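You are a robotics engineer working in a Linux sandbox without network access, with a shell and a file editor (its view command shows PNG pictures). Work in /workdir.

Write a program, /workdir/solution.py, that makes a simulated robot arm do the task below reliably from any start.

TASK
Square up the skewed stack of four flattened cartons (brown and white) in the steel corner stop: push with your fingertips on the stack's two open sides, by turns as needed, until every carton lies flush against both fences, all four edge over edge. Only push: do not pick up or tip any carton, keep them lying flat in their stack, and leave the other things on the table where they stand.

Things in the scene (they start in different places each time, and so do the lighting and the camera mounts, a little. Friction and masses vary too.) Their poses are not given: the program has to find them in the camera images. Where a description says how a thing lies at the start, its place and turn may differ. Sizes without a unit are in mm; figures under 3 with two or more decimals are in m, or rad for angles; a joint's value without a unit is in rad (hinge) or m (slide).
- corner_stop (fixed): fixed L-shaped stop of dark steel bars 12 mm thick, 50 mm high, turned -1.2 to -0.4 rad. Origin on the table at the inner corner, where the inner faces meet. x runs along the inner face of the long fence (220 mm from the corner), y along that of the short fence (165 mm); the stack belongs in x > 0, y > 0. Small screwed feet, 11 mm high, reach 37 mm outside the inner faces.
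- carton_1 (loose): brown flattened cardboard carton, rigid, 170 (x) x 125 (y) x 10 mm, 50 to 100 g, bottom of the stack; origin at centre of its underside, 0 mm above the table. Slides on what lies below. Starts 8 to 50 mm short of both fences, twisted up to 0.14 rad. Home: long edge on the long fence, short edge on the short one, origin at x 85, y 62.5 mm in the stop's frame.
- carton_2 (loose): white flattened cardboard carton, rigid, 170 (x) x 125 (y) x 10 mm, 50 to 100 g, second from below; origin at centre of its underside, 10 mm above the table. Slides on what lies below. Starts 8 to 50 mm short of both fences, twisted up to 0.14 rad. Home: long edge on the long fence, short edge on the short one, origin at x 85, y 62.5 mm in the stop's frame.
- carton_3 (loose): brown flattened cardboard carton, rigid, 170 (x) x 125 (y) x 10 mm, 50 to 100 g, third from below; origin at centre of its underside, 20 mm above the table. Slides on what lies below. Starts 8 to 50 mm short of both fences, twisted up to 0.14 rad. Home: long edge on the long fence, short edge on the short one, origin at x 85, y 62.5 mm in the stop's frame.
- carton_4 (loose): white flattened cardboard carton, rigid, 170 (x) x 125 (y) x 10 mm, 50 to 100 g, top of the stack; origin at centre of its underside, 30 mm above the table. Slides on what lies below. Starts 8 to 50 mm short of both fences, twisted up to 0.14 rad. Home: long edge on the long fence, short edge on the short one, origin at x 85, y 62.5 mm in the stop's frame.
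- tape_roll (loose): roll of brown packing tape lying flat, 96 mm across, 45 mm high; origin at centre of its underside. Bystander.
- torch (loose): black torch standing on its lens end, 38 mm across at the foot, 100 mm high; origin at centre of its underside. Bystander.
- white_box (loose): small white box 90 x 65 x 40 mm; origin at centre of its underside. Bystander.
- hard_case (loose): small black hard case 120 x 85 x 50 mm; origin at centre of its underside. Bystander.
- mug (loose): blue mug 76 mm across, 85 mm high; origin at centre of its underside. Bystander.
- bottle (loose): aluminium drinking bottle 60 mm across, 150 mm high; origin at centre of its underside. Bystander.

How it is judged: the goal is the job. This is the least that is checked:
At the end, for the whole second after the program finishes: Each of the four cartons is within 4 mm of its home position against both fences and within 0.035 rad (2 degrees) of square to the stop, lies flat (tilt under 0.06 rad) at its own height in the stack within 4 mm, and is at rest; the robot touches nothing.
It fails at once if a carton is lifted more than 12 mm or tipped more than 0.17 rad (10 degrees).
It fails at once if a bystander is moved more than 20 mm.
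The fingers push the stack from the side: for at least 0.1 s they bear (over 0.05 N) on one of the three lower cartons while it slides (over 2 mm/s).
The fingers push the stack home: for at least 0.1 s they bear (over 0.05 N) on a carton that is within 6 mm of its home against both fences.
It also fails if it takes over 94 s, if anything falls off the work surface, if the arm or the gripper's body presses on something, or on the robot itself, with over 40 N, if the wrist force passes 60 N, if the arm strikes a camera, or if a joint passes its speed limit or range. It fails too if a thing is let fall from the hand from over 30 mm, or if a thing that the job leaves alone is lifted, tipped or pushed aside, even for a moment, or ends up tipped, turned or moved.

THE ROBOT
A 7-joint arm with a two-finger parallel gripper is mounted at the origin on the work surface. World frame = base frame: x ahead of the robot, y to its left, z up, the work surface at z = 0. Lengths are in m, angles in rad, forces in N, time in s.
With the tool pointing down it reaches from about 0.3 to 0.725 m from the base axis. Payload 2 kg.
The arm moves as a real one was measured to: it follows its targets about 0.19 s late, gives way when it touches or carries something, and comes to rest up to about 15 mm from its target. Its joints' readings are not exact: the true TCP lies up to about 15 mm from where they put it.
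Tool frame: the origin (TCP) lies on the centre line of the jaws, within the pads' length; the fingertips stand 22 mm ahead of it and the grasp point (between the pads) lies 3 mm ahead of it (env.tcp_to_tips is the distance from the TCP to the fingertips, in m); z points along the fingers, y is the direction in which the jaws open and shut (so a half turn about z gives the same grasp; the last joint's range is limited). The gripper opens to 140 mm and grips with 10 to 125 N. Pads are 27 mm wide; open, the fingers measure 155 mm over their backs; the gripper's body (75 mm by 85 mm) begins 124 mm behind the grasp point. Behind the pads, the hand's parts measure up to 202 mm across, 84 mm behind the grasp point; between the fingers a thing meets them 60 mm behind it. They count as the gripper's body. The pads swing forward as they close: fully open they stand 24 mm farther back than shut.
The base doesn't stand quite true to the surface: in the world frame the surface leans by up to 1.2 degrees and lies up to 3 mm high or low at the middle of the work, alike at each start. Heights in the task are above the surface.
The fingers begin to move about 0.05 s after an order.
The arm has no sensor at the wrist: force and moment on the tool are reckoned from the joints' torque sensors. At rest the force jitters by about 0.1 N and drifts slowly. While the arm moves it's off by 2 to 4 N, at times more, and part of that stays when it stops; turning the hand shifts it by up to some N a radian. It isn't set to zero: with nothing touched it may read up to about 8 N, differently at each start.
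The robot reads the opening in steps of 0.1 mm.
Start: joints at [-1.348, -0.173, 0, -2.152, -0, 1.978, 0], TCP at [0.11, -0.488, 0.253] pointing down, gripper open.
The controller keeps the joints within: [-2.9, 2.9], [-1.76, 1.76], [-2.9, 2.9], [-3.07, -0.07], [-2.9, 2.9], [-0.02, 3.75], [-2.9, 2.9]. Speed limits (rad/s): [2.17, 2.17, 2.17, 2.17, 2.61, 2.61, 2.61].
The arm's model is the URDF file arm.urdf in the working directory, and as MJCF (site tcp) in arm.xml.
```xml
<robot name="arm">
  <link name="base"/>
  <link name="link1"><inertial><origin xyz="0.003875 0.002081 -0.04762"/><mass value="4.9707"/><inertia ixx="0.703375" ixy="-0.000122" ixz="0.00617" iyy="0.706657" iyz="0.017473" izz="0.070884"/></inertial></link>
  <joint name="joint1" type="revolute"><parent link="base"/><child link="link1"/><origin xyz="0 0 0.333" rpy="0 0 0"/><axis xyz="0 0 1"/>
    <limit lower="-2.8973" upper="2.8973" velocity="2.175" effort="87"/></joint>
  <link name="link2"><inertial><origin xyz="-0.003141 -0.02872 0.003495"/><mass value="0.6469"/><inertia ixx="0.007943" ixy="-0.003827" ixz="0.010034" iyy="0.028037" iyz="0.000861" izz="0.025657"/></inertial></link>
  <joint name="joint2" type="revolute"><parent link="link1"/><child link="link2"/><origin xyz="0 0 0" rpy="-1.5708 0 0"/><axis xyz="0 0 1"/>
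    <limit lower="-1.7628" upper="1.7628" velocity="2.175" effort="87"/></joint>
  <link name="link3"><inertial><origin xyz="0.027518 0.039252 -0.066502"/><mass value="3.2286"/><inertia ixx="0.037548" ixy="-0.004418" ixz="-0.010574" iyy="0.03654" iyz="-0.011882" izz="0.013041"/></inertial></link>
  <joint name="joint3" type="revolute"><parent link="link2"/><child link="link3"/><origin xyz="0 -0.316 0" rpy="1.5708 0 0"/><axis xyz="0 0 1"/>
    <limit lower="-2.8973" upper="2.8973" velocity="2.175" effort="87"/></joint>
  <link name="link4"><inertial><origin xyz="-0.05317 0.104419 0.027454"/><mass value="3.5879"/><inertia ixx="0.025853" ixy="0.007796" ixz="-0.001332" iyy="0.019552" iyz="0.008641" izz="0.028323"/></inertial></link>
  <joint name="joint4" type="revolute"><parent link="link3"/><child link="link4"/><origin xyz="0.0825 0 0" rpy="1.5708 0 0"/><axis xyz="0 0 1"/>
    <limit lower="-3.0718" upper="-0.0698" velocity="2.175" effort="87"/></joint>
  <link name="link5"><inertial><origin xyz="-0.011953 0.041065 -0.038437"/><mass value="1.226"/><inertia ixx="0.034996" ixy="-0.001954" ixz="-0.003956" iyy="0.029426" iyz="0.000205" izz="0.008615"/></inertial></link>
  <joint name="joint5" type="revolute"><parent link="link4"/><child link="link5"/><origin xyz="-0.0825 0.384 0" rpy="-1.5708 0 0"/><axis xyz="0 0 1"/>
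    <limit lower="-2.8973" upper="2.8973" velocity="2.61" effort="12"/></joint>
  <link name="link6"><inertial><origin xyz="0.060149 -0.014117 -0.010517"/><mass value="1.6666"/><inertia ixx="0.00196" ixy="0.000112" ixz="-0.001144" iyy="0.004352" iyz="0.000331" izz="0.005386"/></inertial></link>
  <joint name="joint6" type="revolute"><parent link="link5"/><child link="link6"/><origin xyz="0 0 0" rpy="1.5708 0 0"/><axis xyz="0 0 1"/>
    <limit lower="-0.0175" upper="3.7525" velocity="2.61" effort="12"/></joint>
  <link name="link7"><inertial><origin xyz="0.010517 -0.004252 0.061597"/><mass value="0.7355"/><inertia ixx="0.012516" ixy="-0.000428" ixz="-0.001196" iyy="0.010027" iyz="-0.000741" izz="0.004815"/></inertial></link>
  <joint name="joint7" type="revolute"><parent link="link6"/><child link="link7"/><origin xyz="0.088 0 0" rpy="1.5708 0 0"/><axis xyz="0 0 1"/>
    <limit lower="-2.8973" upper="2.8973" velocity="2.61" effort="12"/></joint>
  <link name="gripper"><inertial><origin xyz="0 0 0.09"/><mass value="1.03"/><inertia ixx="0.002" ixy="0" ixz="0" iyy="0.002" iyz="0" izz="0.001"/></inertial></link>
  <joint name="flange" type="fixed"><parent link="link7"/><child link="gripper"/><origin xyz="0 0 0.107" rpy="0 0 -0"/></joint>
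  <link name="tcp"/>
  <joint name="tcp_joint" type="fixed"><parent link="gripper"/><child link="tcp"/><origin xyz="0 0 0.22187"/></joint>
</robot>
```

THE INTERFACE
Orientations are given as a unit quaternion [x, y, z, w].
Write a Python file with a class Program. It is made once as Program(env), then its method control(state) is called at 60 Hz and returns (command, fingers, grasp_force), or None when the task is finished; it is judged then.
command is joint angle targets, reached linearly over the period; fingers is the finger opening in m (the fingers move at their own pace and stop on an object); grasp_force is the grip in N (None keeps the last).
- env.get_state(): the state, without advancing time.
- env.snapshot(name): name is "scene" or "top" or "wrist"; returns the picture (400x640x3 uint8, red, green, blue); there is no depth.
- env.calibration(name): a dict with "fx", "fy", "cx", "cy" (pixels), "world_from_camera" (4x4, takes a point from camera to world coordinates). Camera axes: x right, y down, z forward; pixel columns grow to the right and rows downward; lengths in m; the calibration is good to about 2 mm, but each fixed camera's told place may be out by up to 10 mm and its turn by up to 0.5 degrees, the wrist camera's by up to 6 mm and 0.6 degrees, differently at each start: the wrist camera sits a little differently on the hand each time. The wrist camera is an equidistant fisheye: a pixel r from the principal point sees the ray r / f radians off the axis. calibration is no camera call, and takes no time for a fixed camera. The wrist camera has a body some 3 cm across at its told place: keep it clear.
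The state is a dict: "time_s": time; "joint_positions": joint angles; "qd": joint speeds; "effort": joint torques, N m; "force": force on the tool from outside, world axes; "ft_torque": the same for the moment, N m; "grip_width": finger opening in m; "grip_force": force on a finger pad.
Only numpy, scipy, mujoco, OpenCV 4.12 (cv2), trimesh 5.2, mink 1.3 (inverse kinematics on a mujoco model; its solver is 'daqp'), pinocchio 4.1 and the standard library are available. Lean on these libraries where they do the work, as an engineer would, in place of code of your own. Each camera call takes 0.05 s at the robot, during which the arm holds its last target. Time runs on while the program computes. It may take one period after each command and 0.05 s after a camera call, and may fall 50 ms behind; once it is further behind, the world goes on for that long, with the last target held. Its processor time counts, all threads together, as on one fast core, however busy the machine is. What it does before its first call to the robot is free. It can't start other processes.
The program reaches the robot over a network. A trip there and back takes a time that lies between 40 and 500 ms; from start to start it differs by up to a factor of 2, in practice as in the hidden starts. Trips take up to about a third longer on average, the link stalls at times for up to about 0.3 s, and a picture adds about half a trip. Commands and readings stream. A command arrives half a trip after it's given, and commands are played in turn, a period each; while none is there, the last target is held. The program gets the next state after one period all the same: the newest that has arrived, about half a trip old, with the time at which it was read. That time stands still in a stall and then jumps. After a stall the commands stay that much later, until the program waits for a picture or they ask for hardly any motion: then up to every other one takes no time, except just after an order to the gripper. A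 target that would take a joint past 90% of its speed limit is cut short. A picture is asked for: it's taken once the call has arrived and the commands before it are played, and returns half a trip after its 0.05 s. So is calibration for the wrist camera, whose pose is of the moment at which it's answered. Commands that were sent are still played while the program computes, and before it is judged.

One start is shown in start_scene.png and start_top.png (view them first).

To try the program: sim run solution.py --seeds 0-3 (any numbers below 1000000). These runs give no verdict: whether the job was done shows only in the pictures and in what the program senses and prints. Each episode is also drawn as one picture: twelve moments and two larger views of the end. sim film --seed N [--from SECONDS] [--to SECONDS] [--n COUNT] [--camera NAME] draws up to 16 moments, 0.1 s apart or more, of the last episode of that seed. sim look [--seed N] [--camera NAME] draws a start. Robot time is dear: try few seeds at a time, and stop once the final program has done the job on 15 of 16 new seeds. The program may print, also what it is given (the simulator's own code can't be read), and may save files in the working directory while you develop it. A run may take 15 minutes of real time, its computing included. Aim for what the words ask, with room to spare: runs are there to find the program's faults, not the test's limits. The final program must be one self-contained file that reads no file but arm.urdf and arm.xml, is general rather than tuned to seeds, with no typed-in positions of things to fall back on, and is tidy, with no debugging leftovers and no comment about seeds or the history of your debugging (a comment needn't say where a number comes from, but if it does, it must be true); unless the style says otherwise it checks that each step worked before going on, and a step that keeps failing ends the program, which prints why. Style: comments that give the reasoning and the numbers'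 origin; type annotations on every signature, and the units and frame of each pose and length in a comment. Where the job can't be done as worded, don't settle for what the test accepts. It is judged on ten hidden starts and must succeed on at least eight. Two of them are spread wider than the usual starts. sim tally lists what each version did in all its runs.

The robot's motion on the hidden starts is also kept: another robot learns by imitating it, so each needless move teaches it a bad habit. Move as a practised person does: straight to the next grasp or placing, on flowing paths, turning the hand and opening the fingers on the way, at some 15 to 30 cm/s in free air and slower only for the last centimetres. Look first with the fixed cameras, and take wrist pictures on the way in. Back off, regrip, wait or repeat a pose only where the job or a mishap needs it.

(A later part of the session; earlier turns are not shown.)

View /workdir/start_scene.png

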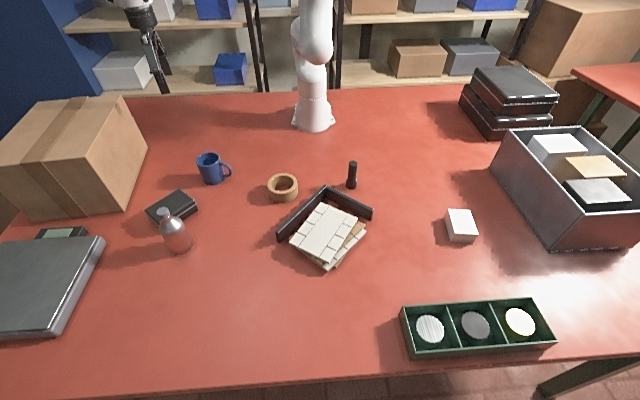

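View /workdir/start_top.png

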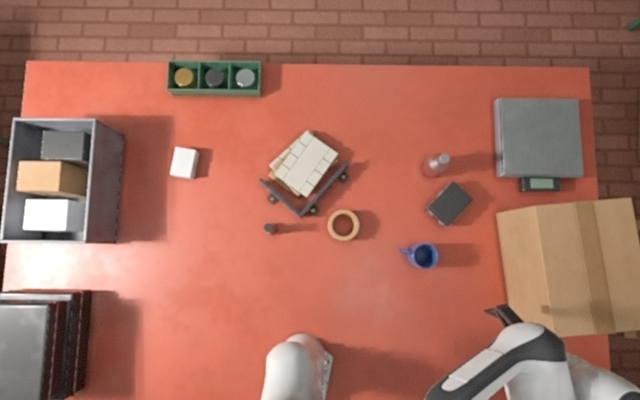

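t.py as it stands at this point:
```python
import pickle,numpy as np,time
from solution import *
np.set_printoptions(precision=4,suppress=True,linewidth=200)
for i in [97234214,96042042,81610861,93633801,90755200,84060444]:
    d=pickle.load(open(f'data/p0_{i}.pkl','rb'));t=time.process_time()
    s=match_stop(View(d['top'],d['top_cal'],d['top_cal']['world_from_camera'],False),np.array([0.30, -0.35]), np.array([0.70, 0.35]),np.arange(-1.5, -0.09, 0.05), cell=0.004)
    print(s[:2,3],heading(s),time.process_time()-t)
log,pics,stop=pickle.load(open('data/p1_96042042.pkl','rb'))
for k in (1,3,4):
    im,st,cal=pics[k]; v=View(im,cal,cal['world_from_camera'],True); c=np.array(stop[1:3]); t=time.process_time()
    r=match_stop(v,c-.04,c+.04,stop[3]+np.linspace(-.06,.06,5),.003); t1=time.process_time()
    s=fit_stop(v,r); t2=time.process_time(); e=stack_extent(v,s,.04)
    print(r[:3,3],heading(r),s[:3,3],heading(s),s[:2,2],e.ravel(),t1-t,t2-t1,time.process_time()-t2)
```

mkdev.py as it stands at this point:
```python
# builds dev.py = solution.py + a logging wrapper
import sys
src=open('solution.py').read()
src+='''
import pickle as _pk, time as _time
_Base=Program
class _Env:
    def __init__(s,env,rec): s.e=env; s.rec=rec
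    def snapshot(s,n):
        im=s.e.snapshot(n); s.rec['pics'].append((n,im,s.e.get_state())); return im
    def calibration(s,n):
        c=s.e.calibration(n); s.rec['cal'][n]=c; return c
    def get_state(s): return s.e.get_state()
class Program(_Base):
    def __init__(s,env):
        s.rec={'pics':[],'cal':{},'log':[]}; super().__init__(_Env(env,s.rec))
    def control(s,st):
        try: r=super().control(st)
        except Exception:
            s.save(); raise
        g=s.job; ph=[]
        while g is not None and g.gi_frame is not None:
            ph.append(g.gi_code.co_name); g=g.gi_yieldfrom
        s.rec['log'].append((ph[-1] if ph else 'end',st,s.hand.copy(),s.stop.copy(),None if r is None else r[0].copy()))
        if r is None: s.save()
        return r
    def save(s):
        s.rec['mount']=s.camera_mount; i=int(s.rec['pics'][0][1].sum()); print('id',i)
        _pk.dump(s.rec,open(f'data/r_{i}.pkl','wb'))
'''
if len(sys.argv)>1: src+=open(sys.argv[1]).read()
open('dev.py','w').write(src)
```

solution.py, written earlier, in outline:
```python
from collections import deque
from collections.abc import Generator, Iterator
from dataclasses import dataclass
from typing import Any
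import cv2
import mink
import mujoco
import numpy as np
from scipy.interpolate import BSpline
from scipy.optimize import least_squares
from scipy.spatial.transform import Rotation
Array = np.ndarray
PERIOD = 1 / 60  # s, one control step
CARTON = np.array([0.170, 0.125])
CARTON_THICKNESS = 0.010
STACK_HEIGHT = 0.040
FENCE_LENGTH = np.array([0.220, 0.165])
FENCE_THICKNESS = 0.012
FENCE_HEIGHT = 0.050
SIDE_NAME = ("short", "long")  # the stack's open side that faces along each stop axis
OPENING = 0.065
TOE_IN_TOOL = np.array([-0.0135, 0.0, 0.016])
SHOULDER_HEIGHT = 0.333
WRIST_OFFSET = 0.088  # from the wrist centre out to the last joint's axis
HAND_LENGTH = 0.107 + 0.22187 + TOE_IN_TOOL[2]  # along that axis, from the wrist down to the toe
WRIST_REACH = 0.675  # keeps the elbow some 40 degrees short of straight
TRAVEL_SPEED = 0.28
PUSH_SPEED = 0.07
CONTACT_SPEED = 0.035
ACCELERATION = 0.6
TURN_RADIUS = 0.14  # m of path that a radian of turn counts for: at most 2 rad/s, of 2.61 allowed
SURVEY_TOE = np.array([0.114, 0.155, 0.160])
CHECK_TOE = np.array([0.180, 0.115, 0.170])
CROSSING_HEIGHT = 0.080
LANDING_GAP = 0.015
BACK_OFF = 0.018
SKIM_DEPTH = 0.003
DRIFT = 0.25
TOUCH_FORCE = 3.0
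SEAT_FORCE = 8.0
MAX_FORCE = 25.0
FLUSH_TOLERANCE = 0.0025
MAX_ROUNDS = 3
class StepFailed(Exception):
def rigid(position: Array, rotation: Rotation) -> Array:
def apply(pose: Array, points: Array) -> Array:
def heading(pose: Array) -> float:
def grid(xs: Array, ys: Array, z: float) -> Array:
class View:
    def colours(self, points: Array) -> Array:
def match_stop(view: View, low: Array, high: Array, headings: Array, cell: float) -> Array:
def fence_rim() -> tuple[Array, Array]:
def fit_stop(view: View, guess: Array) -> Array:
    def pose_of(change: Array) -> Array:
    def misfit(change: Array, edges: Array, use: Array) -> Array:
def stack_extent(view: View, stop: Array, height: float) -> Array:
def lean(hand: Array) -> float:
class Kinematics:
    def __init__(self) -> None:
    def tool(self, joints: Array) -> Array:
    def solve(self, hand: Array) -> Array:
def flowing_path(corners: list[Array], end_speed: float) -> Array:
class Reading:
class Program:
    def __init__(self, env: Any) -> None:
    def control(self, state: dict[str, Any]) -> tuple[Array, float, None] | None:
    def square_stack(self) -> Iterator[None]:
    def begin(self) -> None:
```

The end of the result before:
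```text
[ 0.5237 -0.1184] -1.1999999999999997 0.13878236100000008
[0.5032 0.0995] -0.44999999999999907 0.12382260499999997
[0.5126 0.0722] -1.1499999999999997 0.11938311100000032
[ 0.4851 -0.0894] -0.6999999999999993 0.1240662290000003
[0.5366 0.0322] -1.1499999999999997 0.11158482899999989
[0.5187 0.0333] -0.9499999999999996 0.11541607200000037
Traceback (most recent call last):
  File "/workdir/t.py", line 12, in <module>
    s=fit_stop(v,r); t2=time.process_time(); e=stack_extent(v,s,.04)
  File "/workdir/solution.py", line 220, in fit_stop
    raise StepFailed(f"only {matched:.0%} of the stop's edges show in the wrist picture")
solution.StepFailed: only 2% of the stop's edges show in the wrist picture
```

```bash
cd /workdir; sed -i 's/(1,3,4)/(3,4)/' t.py; python t.py | tail -3; python mkdev.py; sim run dev.py --seeds 4
```

```text
[0.5187 0.0333] -0.9499999999999996 0.12290004300000001
[0.5208 0.0774 0.    ] -0.439999999999999 [0.5225 0.0757 0.0012] -0.4217856388469111 [-0.0165  0.0122] [0.0235 0.002  0.196  0.1755] 0.05329181699999985 0.06733716200000028 0.15578705300000006
[0.5208 0.0774 0.    ] -0.439999999999999 [0.5242 0.0737 0.0084] -0.42756502494283677 [-0.012   0.0109] [0.016  0.002  0.2    0.1255] 0.038502226999999944 0.06945365499999978 0.08393299800000031
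seed 4: ran (16.3 s)
  peaks (forces smoothed over 0.04 s; joint_speed as a share of its limit): {'wrist_N': 12.07, 'joint_speed': 0.56}
  printed:
    Stack squared: its outline is off by +1.5 mm (long side), +0.0 mm (short side).
    id 90755200
seed 4 drawn, picture: /workdir/pics/film_9_4.png
1 run
```

View /workdir/pics/film_9_4.png

```bash
cd /workdir; cat > v2.py <<'E'
import pickle,sys,cv2,numpy as np
from solution import *
np.set_printoptions(precision=1,suppress=True,linewidth=200,floatmode='fixed')
r=pickle.load(open(f'data/r_{sys.argv[1]}.pkl','rb'));K=Kinematics()
S=r['log'][-1][3];I=np.linalg.inv(S);print(S[:3,3]*1e3,heading(S))
for i,(ph,st,h,_,q) in enumerate(r['log']):
    if i%int(sys.argv[2]) or q is None or i<200: continue
    T=K.tool(st['joint_positions']);Tc=K.tool(q)
    print(f"{ph[:6]:6} {st['time_s']:.2f}",apply(I,h[:3])*1e3,apply(I,apply(T,TOE_IN_TOOL))*1e3,'F',st['force']@S[:3,:3],'lean %.1f'%np.degrees(lean(h)),'rot',np.degrees(cv2.Rodrigues(T[:3,:3]@Tc[:3,:3].T)[0].ravel()@S[:3,:3]),'q4 %.2f'%q[3])
ims=[p[1] for p in r['pics'][1:]]
cv2.imwrite('pics/a.png',cv2.resize(np.hstack(ims),None,fx=1.5,fy=1.5)[...,::-1])
E
python v2.py 90755200 6
```

View /workdir/pics/a.png

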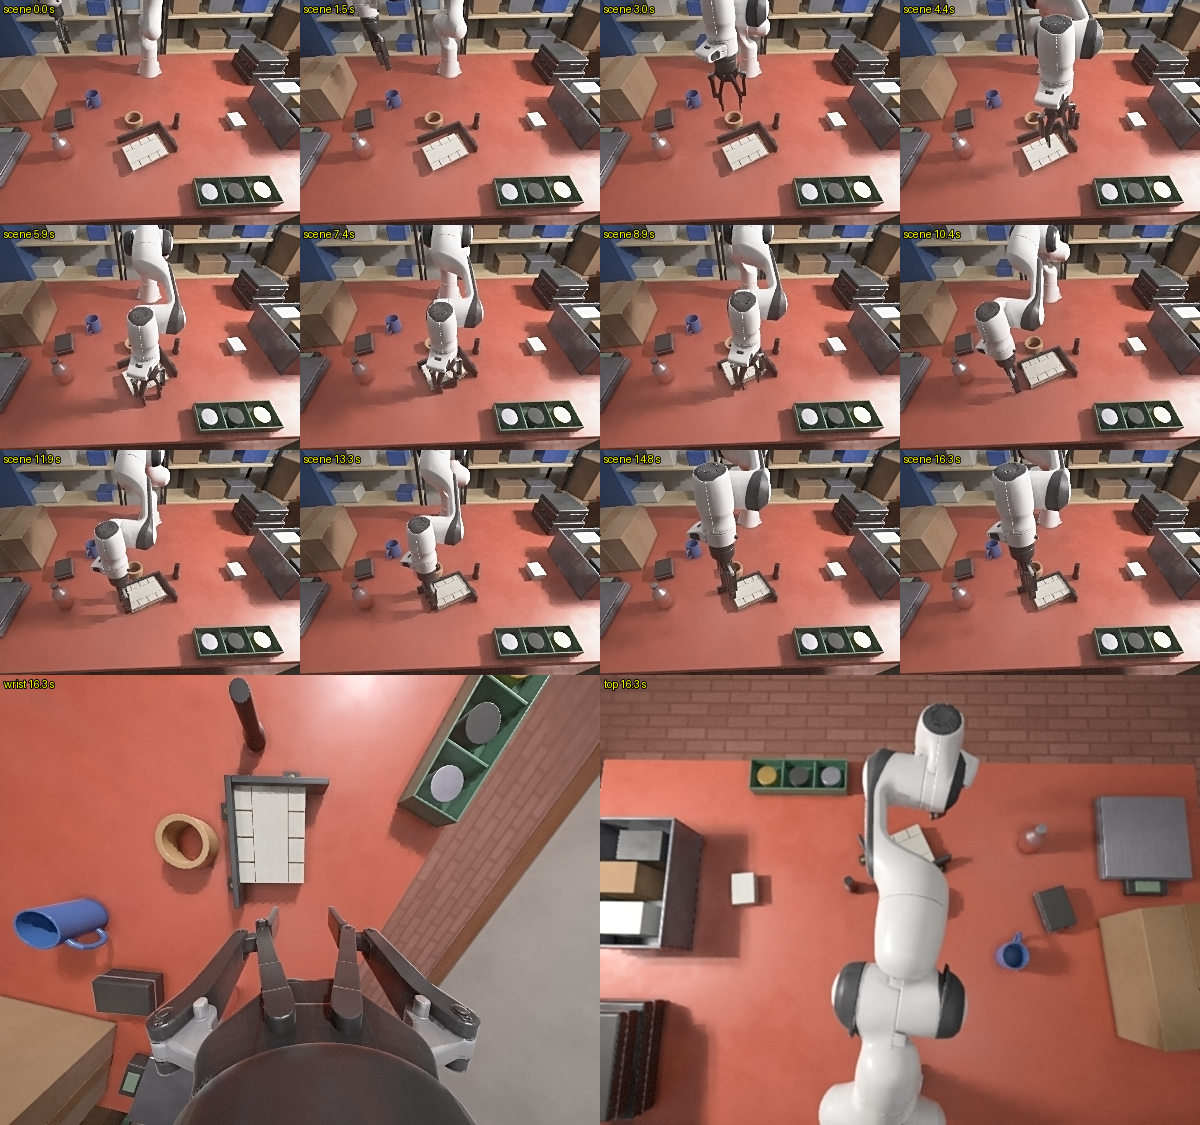

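```text
[549.9  13.0  -5.8] -1.1299168511556281
wrist_ 3.57 [ 94.0 148.9 165.8] [ 92.1 122.2 181.0] F [ 1.3  1.6 -0.5] lean 0.5 rot [ 1.0 -0.1 -4.1] q4 -1.23
wrist_ 3.66 [ 94.0 148.9 165.8] [ 90.0 135.7 173.4] F [-1.0  2.3 -1.1] lean 0.5 rot [ 1.0 -0.1 -2.5] q4 -1.23
wrist_ 3.77 [ 94.0 148.9 165.8] [ 89.7 145.8 166.3] F [-1.3  1.6 -1.0] lean 0.5 rot [ 1.0 -0.1 -1.3] q4 -1.23
wrist_ 3.87 [ 94.0 148.9 165.8] [ 90.9 150.1 163.1] F [-0.3  0.7 -0.8] lean 0.5 rot [ 1.0 -0.1 -0.8] q4 -1.23
wrist_ 3.97 [ 94.0 148.9 165.8] [ 92.6 151.4 163.0] F [-0.1  0.3 -0.8] lean 0.5 rot [ 1.1 -0.2 -0.7] q4 -1.23
wrist_ 3.97 [ 94.0 148.9 165.8] [ 92.6 151.4 163.0] F [-0.1  0.3 -0.8] lean 0.5 rot [ 1.1 -0.2 -0.7] q4 -1.23
wrist_ 3.97 [ 94.0 148.9 165.8] [ 92.6 151.4 163.0] F [-0.1  0.3 -0.8] lean 0.5 rot [ 1.1 -0.2 -0.7] q4 -1.23
glide  4.47 [ 94.3 149.2 165.3] [ 94.3 152.2 166.6] F [ 1.4  0.1 -0.6] lean 0.5 rot [ 1.1 -0.3 -0.6] q4 -1.22
glide  4.57 [ 96.7 152.1 160.7] [ 94.3 152.2 166.6] F [ 1.5  0.0 -0.5] lean 0.7 rot [ 1.0 -0.3 -0.6] q4 -1.21
glide  4.67 [101.3 157.7 151.6] [ 94.3 152.1 166.5] F [ 1.3 -0.0 -0.4] lean 1.1 rot [ 0.5 -0.3 -0.7] q4 -1.20
glide  4.76 [107.9 165.9 137.5] [ 94.6 152.3 165.5] F [1.3 0.2 0.8] lean 2.1 rot [-0.5 -0.2 -0.8] q4 -1.19
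glide  4.87 [116.2 176.0 118.1] [ 96.2 152.7 161.3] F [0.4 1.0 1.0] lean 3.6 rot [-2.2 -0.2 -0.9] q4 -1.18
glide  4.97 [124.8 186.6  94.3] [100.1 154.9 152.8] F [-0.2 -0.5  0.7] lean 5.3 rot [-3.9 -0.3 -1.0] q4 -1.18
glide  5.07 [131.9 195.3  69.1] [107.2 162.9 138.3] F [0.0 0.0 0.9] lean 6.7 rot [-4.4 -0.5 -0.9] q4 -1.18
glide  5.17 [136.4 200.8  46.3] [115.6 173.1 117.3] F [0.4 2.3 0.0] lean 7.6 rot [-3.9 -0.7 -0.8] q4 -1.17
glide  5.27 [138.5 203.4  28.6] [124.0 182.0  91.5] F [2.0 1.1 2.5] lean 8.0 rot [-2.9 -0.6 -0.6] q4 -1.17
glide  5.36 [139.2 204.2  16.4] [130.5 187.5  66.6] F [-0.2  0.7 -1.5] lean 8.1 rot [-2.1 -0.5 -0.5] q4 -1.17
glide  5.47 [139.2 204.3  10.0] [135.4 191.0  40.2] F [ 0.9  1.2 -0.2] lean 8.1 rot [-1.5 -0.4 -0.4] q4 -1.17
feel_f 5.57 [139.2 204.3   6.5] [137.1 192.7  22.1] F [-0.1  0.9 -2.4] lean 8.1 rot [-1.3 -0.3 -0.4] q4 -1.17
feel_f 5.67 [139.2 204.3   3.0] [137.5 193.9  11.3] F [ 0.6  0.2 -1.5] lean 8.1 rot [-1.3 -0.3 -0.3] q4 -1.17
feel_f 5.77 [139.2 204.3  -0.5] [138.5 195.8  11.7] F [-0.1  0.1 -0.9] lean 8.1 rot [-1.1 -0.4 -0.3] q4 -1.17
stroke 5.86 [138.9 202.6   7.2] [138.7 196.5  11.6] F [ 0.7  0.5 -0.4] lean 7.8 rot [-0.7 -0.4 -0.3] q4 -1.17
stroke 5.97 [138.1 197.8   8.6] [138.9 196.9  10.2] F [0.6 0.4 0.6] lean 7.0 rot [ 0.2 -0.4 -0.3] q4 -1.17
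stroke 6.07 [136.9 190.9   8.9] [139.2 197.5  10.8] F [ 0.3  0.6 -1.5] lean 5.7 rot [ 1.5 -0.4 -0.3] q4 -1.17
stroke 6.17 [135.6 183.9   8.9] [139.2 197.5  10.8] F [ 0.3  0.5 -1.7] lean 4.5 rot [ 2.8 -0.4 -0.3] q4 -1.18
stroke 6.27 [134.4 176.9   8.9] [138.6 196.5  10.4] F [ 1.2  0.8 -0.0] lean 3.3 rot [ 3.8 -0.3 -0.3] q4 -1.18
stroke 6.37 [133.2 169.9   8.9] [137.6 194.5  10.2] F [2.5 0.2 1.9] lean 2.1 rot [ 4.6 -0.2 -0.2] q4 -1.18
stroke 6.47 [131.9 162.9   8.9] [136.7 190.6  10.3] F [0.9 2.3 0.3] lean 1.2 rot [ 4.8 -0.0 -0.0] q4 -1.20
stroke 6.57 [130.7 155.9   8.9] [136.0 186.3  10.3] F [0.3 3.2 3.0] lean 0.5 rot [ 4.6 -0.0  0.3] q4 -1.22
stroke 6.67 [129.5 148.9   8.9] [135.4 181.7  10.3] F [2.1 3.4 1.1] lean 0.2 rot [ 4.0 -0.0  0.6] q4 -1.26
stroke 6.76 [128.2 141.9   8.9] [135.0 177.8  10.3] F [2.1 4.3 1.6] lean 0.1 rot [3.5 0.0 0.7] q4 -1.30
stroke 6.87 [127.0 134.9   8.9] [134.6 174.3  10.2] F [2.8 4.9 0.7] lean 0.0 rot [ 3.2 -0.1  0.9] q4 -1.35
stroke 6.97 [125.8 128.0   8.9] [133.1 168.9  10.3] F [ 3.2  3.9 -0.3] lean 0.0 rot [ 2.7 -0.0  0.9] q4 -1.39
stroke 7.07 [124.9 123.2   8.9] [131.0 161.4  10.4] F [1.8 4.1 1.2] lean 0.0 rot [2.1 0.2 0.9] q4 -1.42
stroke 7.17 [124.3 119.7   8.9] [129.5 154.4  10.4] F [1.7 5.3 0.3] lean 0.0 rot [1.8 0.2 0.8] q4 -1.44
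stroke 7.27 [123.7 116.2   8.9] [128.2 147.8  10.4] F [1.9 4.5 1.2] lean 0.0 rot [1.6 0.3 0.6] q4 -1.46
stroke 7.37 [123.4 112.7   8.9] [127.0 141.9  10.4] F [1.0 5.2 0.2] lean 0.0 rot [1.4 0.4 0.5] q4 -1.48
stroke 7.47 [123.4 109.2   8.9] [126.0 137.1  10.4] F [ 1.9  3.4 -1.1] lean 0.0 rot [1.3 0.4 0.4] q4 -1.50
stroke 7.57 [123.4 105.7   8.9] [125.1 134.0  10.4] F [ 0.2  4.5 -0.8] lean 0.0 rot [1.4 0.4 0.4] q4 -1.51
stroke 7.67 [123.4 102.2   8.9] [123.9 131.7  10.4] F [ 0.5  4.8 -2.4] lean 0.0 rot [1.5 0.3 0.4] q4 -1.53
stroke 7.77 [123.4  98.7   8.9] [123.0 129.6  10.4] F [ 0.3  7.6 -2.7] lean 0.0 rot [1.6 0.2 0.3] q4 -1.55
stroke 7.87 [123.4  95.2   8.9] [123.0 128.9  10.5] F [ 0.2  9.7 -2.2] lean 0.0 rot [1.8 0.1 0.3] q4 -1.56
stroke 7.97 [123.4  91.7   8.9] [122.9 127.8  10.6] F [-1.4 11.3 -2.5] lean 0.0 rot [ 2.1 -0.1  0.3] q4 -1.58
glide  8.07 [123.4  90.9   8.9] [122.9 127.9  10.6] F [-0.8 12.6 -2.6] lean 0.0 rot [ 2.4 -0.2  0.3] q4 -1.58
glide  8.17 [123.4  96.7   9.0] [123.0 128.0  10.9] F [-0.4 13.8 -3.0] lean 0.0 rot [ 2.7 -0.4  0.3] q4 -1.56
glide  8.27 [123.4 108.6  10.1] [122.9 128.2  11.7] F [-0.9 13.9 -2.0] lean 0.0 rot [ 3.0 -0.5  0.2] q4 -1.50
glide  8.37 [123.4 125.3  14.4] [122.9 128.4  12.4] F [-1.1 10.4 -1.5] lean 0.0 rot [ 3.1 -0.6  0.3] q4 -1.41
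glide  8.47 [123.4 137.6  22.4] [122.8 128.7  12.9] F [-0.5  6.7 -2.3] lean 0.0 rot [ 3.0 -0.5  0.3] q4 -1.34
glide  8.56 [123.4 144.2  33.4] [122.4 128.7  15.2] F [ 2.0  2.1 -2.8] lean 0.1 rot [ 2.5 -0.3  0.3] q4 -1.30
glide  8.66 [123.4 145.8  46.0] [121.2 130.2  20.5] F [ 2.8 -0.2 -1.7] lean 0.1 rot [1.5 0.3 0.5] q4 -1.28
glide  8.77 [125.2 144.8  55.7] [120.8 137.4  29.8] F [ 1.1  1.1 -1.1] lean 0.1 rot [1.2 0.4 2.0] q4 -1.28
glide  8.87 [130.1 141.9  64.4] [120.5 144.0  40.5] F [ 0.8  1.0 -0.4] lean 0.1 rot [1.3 0.4 5.8] q4 -1.27
glide  8.97 [138.7 136.9  71.4] [121.3 148.2  50.8] F [ 1.3  0.4 -1.5] lean 0.2 rot [ 1.4  0.3 11.6] q4 -1.27
glide  9.07 [150.3 130.1  76.2] [124.2 149.8  58.8] F [ 0.4  1.0 -0.9] lean 0.2 rot [ 1.5  0.1 18.1] q4 -1.26
glide  9.17 [163.0 122.7  78.8] [129.9 148.5  65.1] F [-0.9 -0.3  0.4] lean 0.2 rot [ 1.4 -0.1 23.1] q4 -1.26
glide  9.27 [175.7 115.2  79.9] [139.9 143.8  70.2] F [ 1.3 -0.2 -1.0] lean 0.2 rot [ 1.4 -0.2 25.9] q4 -1.25
glide  9.37 [188.5 107.8  79.8] [153.4 136.6  74.1] F [-0.3  0.3 -0.1] lean 0.2 rot [ 1.4 -0.3 27.0] q4 -1.25
glide  9.47 [201.3 100.3  78.0] [168.4 128.1  76.4] F [ 1.5  0.4 -0.9] lean 0.3 rot [ 1.4 -0.4 27.4] q4 -1.25
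glide  9.57 [213.8  93.0  73.2] [182.9 119.3  77.2] F [ 2.4 -1.3  0.2] lean 0.3 rot [ 1.3 -0.4 27.4] q4 -1.25
glide  9.67 [225.3  86.3  64.6] [196.3 110.8  77.2] F [-0.4  0.5 -1.0] lean 0.3 rot [ 1.3 -0.5 26.5] q4 -1.25
glide  9.77 [233.5  81.5  53.0] [208.8 102.8  76.9] F [-0.3 -0.6 -0.3] lean 0.3 rot [ 1.3 -0.5 23.2] q4 -1.26
glide  9.87 [238.8  78.4  39.0] [219.9  94.5  74.1] F [ 0.0 -1.9  0.6] lean 0.2 rot [ 1.1 -0.3 18.1] q4 -1.26
glide  9.97 [241.4  76.9  24.0] [228.5  85.9  66.9] F [2.1 0.1 0.0] lean 0.2 rot [ 0.8  0.1 12.5] q4 -1.27
glide  10.07 [242.0  76.5  13.7] [234.1  78.9  55.5] F [ 0.1 -1.9  1.3] lean 0.2 rot [0.3 0.5 7.4] q4 -1.27
feel_f 10.17 [242.0  76.5   8.8] [238.1  75.7  40.9] F [ 0.5 -1.4  0.8] lean 0.2 rot [0.1 0.7 3.9] q4 -1.27
feel_f 10.27 [242.0  76.5   5.3] [239.3  74.7  25.9] F [ 0.4 -3.5 -0.1] lean 0.2 rot [0.0 0.8 2.1] q4 -1.27
feel_f 10.36 [242.0  76.5   1.8] [239.1  74.6  15.1] F [-0.0 -2.2 -1.4] lean 0.2 rot [-0.1  0.8  1.3] q4 -1.27
feel_f 10.47 [242.0  76.5  -1.7] [239.1  74.6   9.2] F [-2.3 -4.5  3.1] lean 0.2 rot [-0.1  0.8  1.0] q4 -1.27
feel_f 10.57 [242.0  76.5  -5.2] [239.7  75.6   9.5] F [-1.0 -1.8  1.0] lean 0.2 rot [-0.0  0.7  0.8] q4 -1.27
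stroke 10.66 [241.2  76.3   2.1] [239.7  75.5   9.0] F [-1.7 -1.9  7.2] lean 0.2 rot [-0.0  0.7  0.7] q4 -1.27
stroke 10.77 [237.4  75.6   5.3] [239.8  75.6   9.0] F [-1.8 -3.0  6.2] lean 0.1 rot [-0.0  0.6  0.7] q4 -1.29
stroke 10.87 [230.9  74.3   5.9] [239.8  75.6   9.1] F [-1.6 -2.7  3.5] lean 0.1 rot [-0.0  0.6  0.7] q4 -1.33
stroke 10.97 [223.9  73.0   6.0] [239.7  75.8   9.2] F [-0.6 -3.0  2.2] lean 0.0 rot [-0.0  0.5  0.7] q4 -1.36
stroke 11.07 [216.9  71.6   6.0] [239.5  75.8   9.1] F [ 1.1 -3.3  2.5] lean 0.0 rot [0.0 0.4 0.7] q4 -1.40
stroke 11.17 [209.9  70.3   6.0] [238.8  76.1   9.1] F [ 1.6 -2.9  2.9] lean 0.0 rot [0.2 0.0 0.7] q4 -1.43
stroke 11.27 [202.9  68.9   6.0] [235.5  76.8   9.1] F [ 2.2 -2.4  2.4] lean 0.0 rot [ 0.4 -0.2  0.8] q4 -1.46
stroke 11.36 [195.9  67.5   6.0] [230.0  77.3   9.2] F [ 2.1 -3.1  3.1] lean 0.0 rot [ 0.5 -0.3  0.8] q4 -1.49
stroke 11.47 [188.9  66.2   6.0] [222.1  77.6   9.3] F [ 3.5 -1.4  2.9] lean 0.0 rot [ 0.6 -0.3  0.9] q4 -1.52
stroke 11.57 [181.9  64.8   6.0] [214.4  77.4   9.3] F [ 2.4 -1.4  1.1] lean 0.0 rot [ 0.6 -0.3  0.9] q4 -1.55
stroke 11.66 [174.9  63.5   6.0] [207.6  76.8   9.3] F [1.9 0.1 0.4] lean 0.0 rot [ 0.6 -0.3  0.9] q4 -1.58
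stroke 11.77 [169.7  62.4   6.0] [199.9  75.7   9.3] F [ 2.9 -0.1  1.5] lean 0.0 rot [ 0.6 -0.3  0.9] q4 -1.60
stroke 11.86 [166.2  61.8   6.0] [193.9  74.9   9.4] F [5.1 0.1 0.7] lean 0.0 rot [ 0.7 -0.4  0.9] q4 -1.61
stroke 11.96 [162.7  61.1   6.0] [189.0  74.7   9.5] F [ 3.6 -0.3  0.8] lean 0.0 rot [ 0.9 -0.5  0.8] q4 -1.63
stroke 12.07 [159.2  60.5   6.0] [184.2  74.2   9.5] F [3.9 0.7 0.4] lean 0.0 rot [ 1.0 -0.6  0.8] q4 -1.64
stroke 12.17 [155.7  60.5   6.0] [180.3  73.7   9.6] F [2.7 1.3 0.5] lean 0.0 rot [ 1.0 -0.6  0.7] q4 -1.65
stroke 12.27 [152.2  60.5   6.0] [176.7  73.2   9.6] F [3.4 1.1 0.2] lean 0.0 rot [ 1.0 -0.6  0.7] q4 -1.66
stroke 12.37 [148.7  60.5   6.0] [173.2  72.8   9.6] F [3.1 1.5 2.4] lean 0.0 rot [ 1.0 -0.6  0.6] q4 -1.67
stroke 12.46 [145.2  60.5   6.0] [170.4  72.8   9.6] F [4.7 1.0 0.3] lean 0.0 rot [ 1.1 -0.7  0.6] q4 -1.68
stroke 12.57 [141.7  60.5   6.0] [168.0  72.5   9.6] F [4.8 0.2 0.2] lean 0.0 rot [ 1.1 -0.7  0.6] q4 -1.69
stroke 12.67 [138.2  60.5   6.0] [166.0  72.5   9.7] F [5.1 0.8 1.4] lean 0.0 rot [ 1.2 -0.8  0.5] q4 -1.70
stroke 12.76 [134.7  60.5   6.0] [163.7  72.6   9.7] F [6.3 0.4 1.2] lean 0.0 rot [ 1.2 -0.8  0.5] q4 -1.71
stroke 12.87 [131.2  60.5   6.0] [161.4  73.0   9.7] F [ 8.3 -0.9  0.3] lean 0.0 rot [ 1.3 -1.0  0.5] q4 -1.72
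glide  12.97 [129.3  60.5   6.0] [161.3  73.0   9.8] F [ 9.0 -0.3 -0.0] lean 0.0 rot [ 1.4 -1.3  0.5] q4 -1.72
glide  13.07 [134.2  60.5   6.1] [161.1  73.1   9.8] F [ 9.6 -0.4 -0.1] lean 0.0 rot [ 1.5 -1.5  0.5] q4 -1.71
glide  13.17 [145.1  60.5   7.2] [161.1  73.1   9.9] F [9.5 0.3 0.1] lean 0.0 rot [ 1.6 -1.7  0.5] q4 -1.68
glide  13.26 [160.6  60.5  11.7] [161.3  73.0  10.0] F [7.7 1.5 0.1] lean 0.0 rot [ 1.6 -1.7  0.4] q4 -1.63
glide  13.37 [171.9  60.5  20.1] [161.7  72.8  10.1] F [ 3.1  1.7 -0.5] lean 0.0 rot [ 1.6 -1.8  0.4] q4 -1.60
glide  13.46 [177.9  60.5  32.0] [162.2  70.7  10.3] F [-1.3 -0.7 -1.5] lean 0.0 rot [ 1.4 -1.6  0.3] q4 -1.58
glide  13.57 [179.3  60.8  48.7] [165.7  65.2  13.5] F [-1.0 -0.8 -1.7] lean 0.0 rot [ 0.7 -1.1 -0.1] q4 -1.56
glide  13.67 [179.3  65.6  70.5] [173.8  62.9  21.3] F [-2.1 -1.4 -1.5] lean 0.0 rot [ 0.5 -1.0 -0.3] q4 -1.53
glide  13.77 [179.5  75.4  96.1] [181.3  62.6  32.9] F [-0.2 -3.3 -3.2] lean 0.0 rot [ 0.4 -1.0 -0.4] q4 -1.46
glide  13.87 [179.6  87.3 121.0] [184.7  64.4  49.8] F [-0.4 -3.1 -3.9] lean 0.0 rot [ 0.3 -0.9 -0.5] q4 -1.38
glide  13.97 [179.8  98.2 141.2] [185.0  69.7  73.0] F [-0.3 -2.5 -3.4] lean 0.1 rot [ 0.3 -0.6 -0.3] q4 -1.29
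glide  14.07 [179.9 106.7 156.0] [184.2  78.3 100.8] F [ 0.1 -1.7 -1.8] lean 0.6 rot [ 0.3 -0.0  0.1] q4 -1.23
glide  14.17 [180.0 112.2 165.4] [182.8  88.4 128.3] F [ 0.6 -0.7 -1.7] lean 1.5 rot [0.4 0.8 0.6] q4 -1.20
glide  14.26 [180.0 114.6 169.4] [180.7  97.0 150.0] F [-0.6 -1.2 -1.1] lean 2.1 rot [0.7 1.2 0.8] q4 -1.19
wrist_ 14.37 [180.0 115.0 170.0] [178.1 106.8 167.6] F [-0.7 -1.1  1.0] lean 2.2 rot [1.2 0.9 0.9] q4 -1.19
wrist_ 14.47 [180.0 115.0 170.0] [176.8 113.3 175.0] F [-0.6 -1.5 -0.1] lean 2.2 rot [1.4 0.5 0.9] q4 -1.19
wrist_ 14.57 [180.0 115.0 170.0] [176.3 116.6 175.8] F [-0.3 -1.8  0.9] lean 2.2 rot [1.5 0.2 1.0] q4 -1.19
wrist_ 14.67 [180.0 115.0 170.0] [176.7 117.4 173.5] F [-1.0 -1.4  0.4] lean 2.2 rot [1.4 0.2 1.0] q4 -1.19
wrist_ 14.77 [180.0 115.0 170.0] [177.1 117.5 171.1] F [ 0.2 -2.0 -0.1] lean 2.2 rot [1.2 0.2 0.9] q4 -1.19
```

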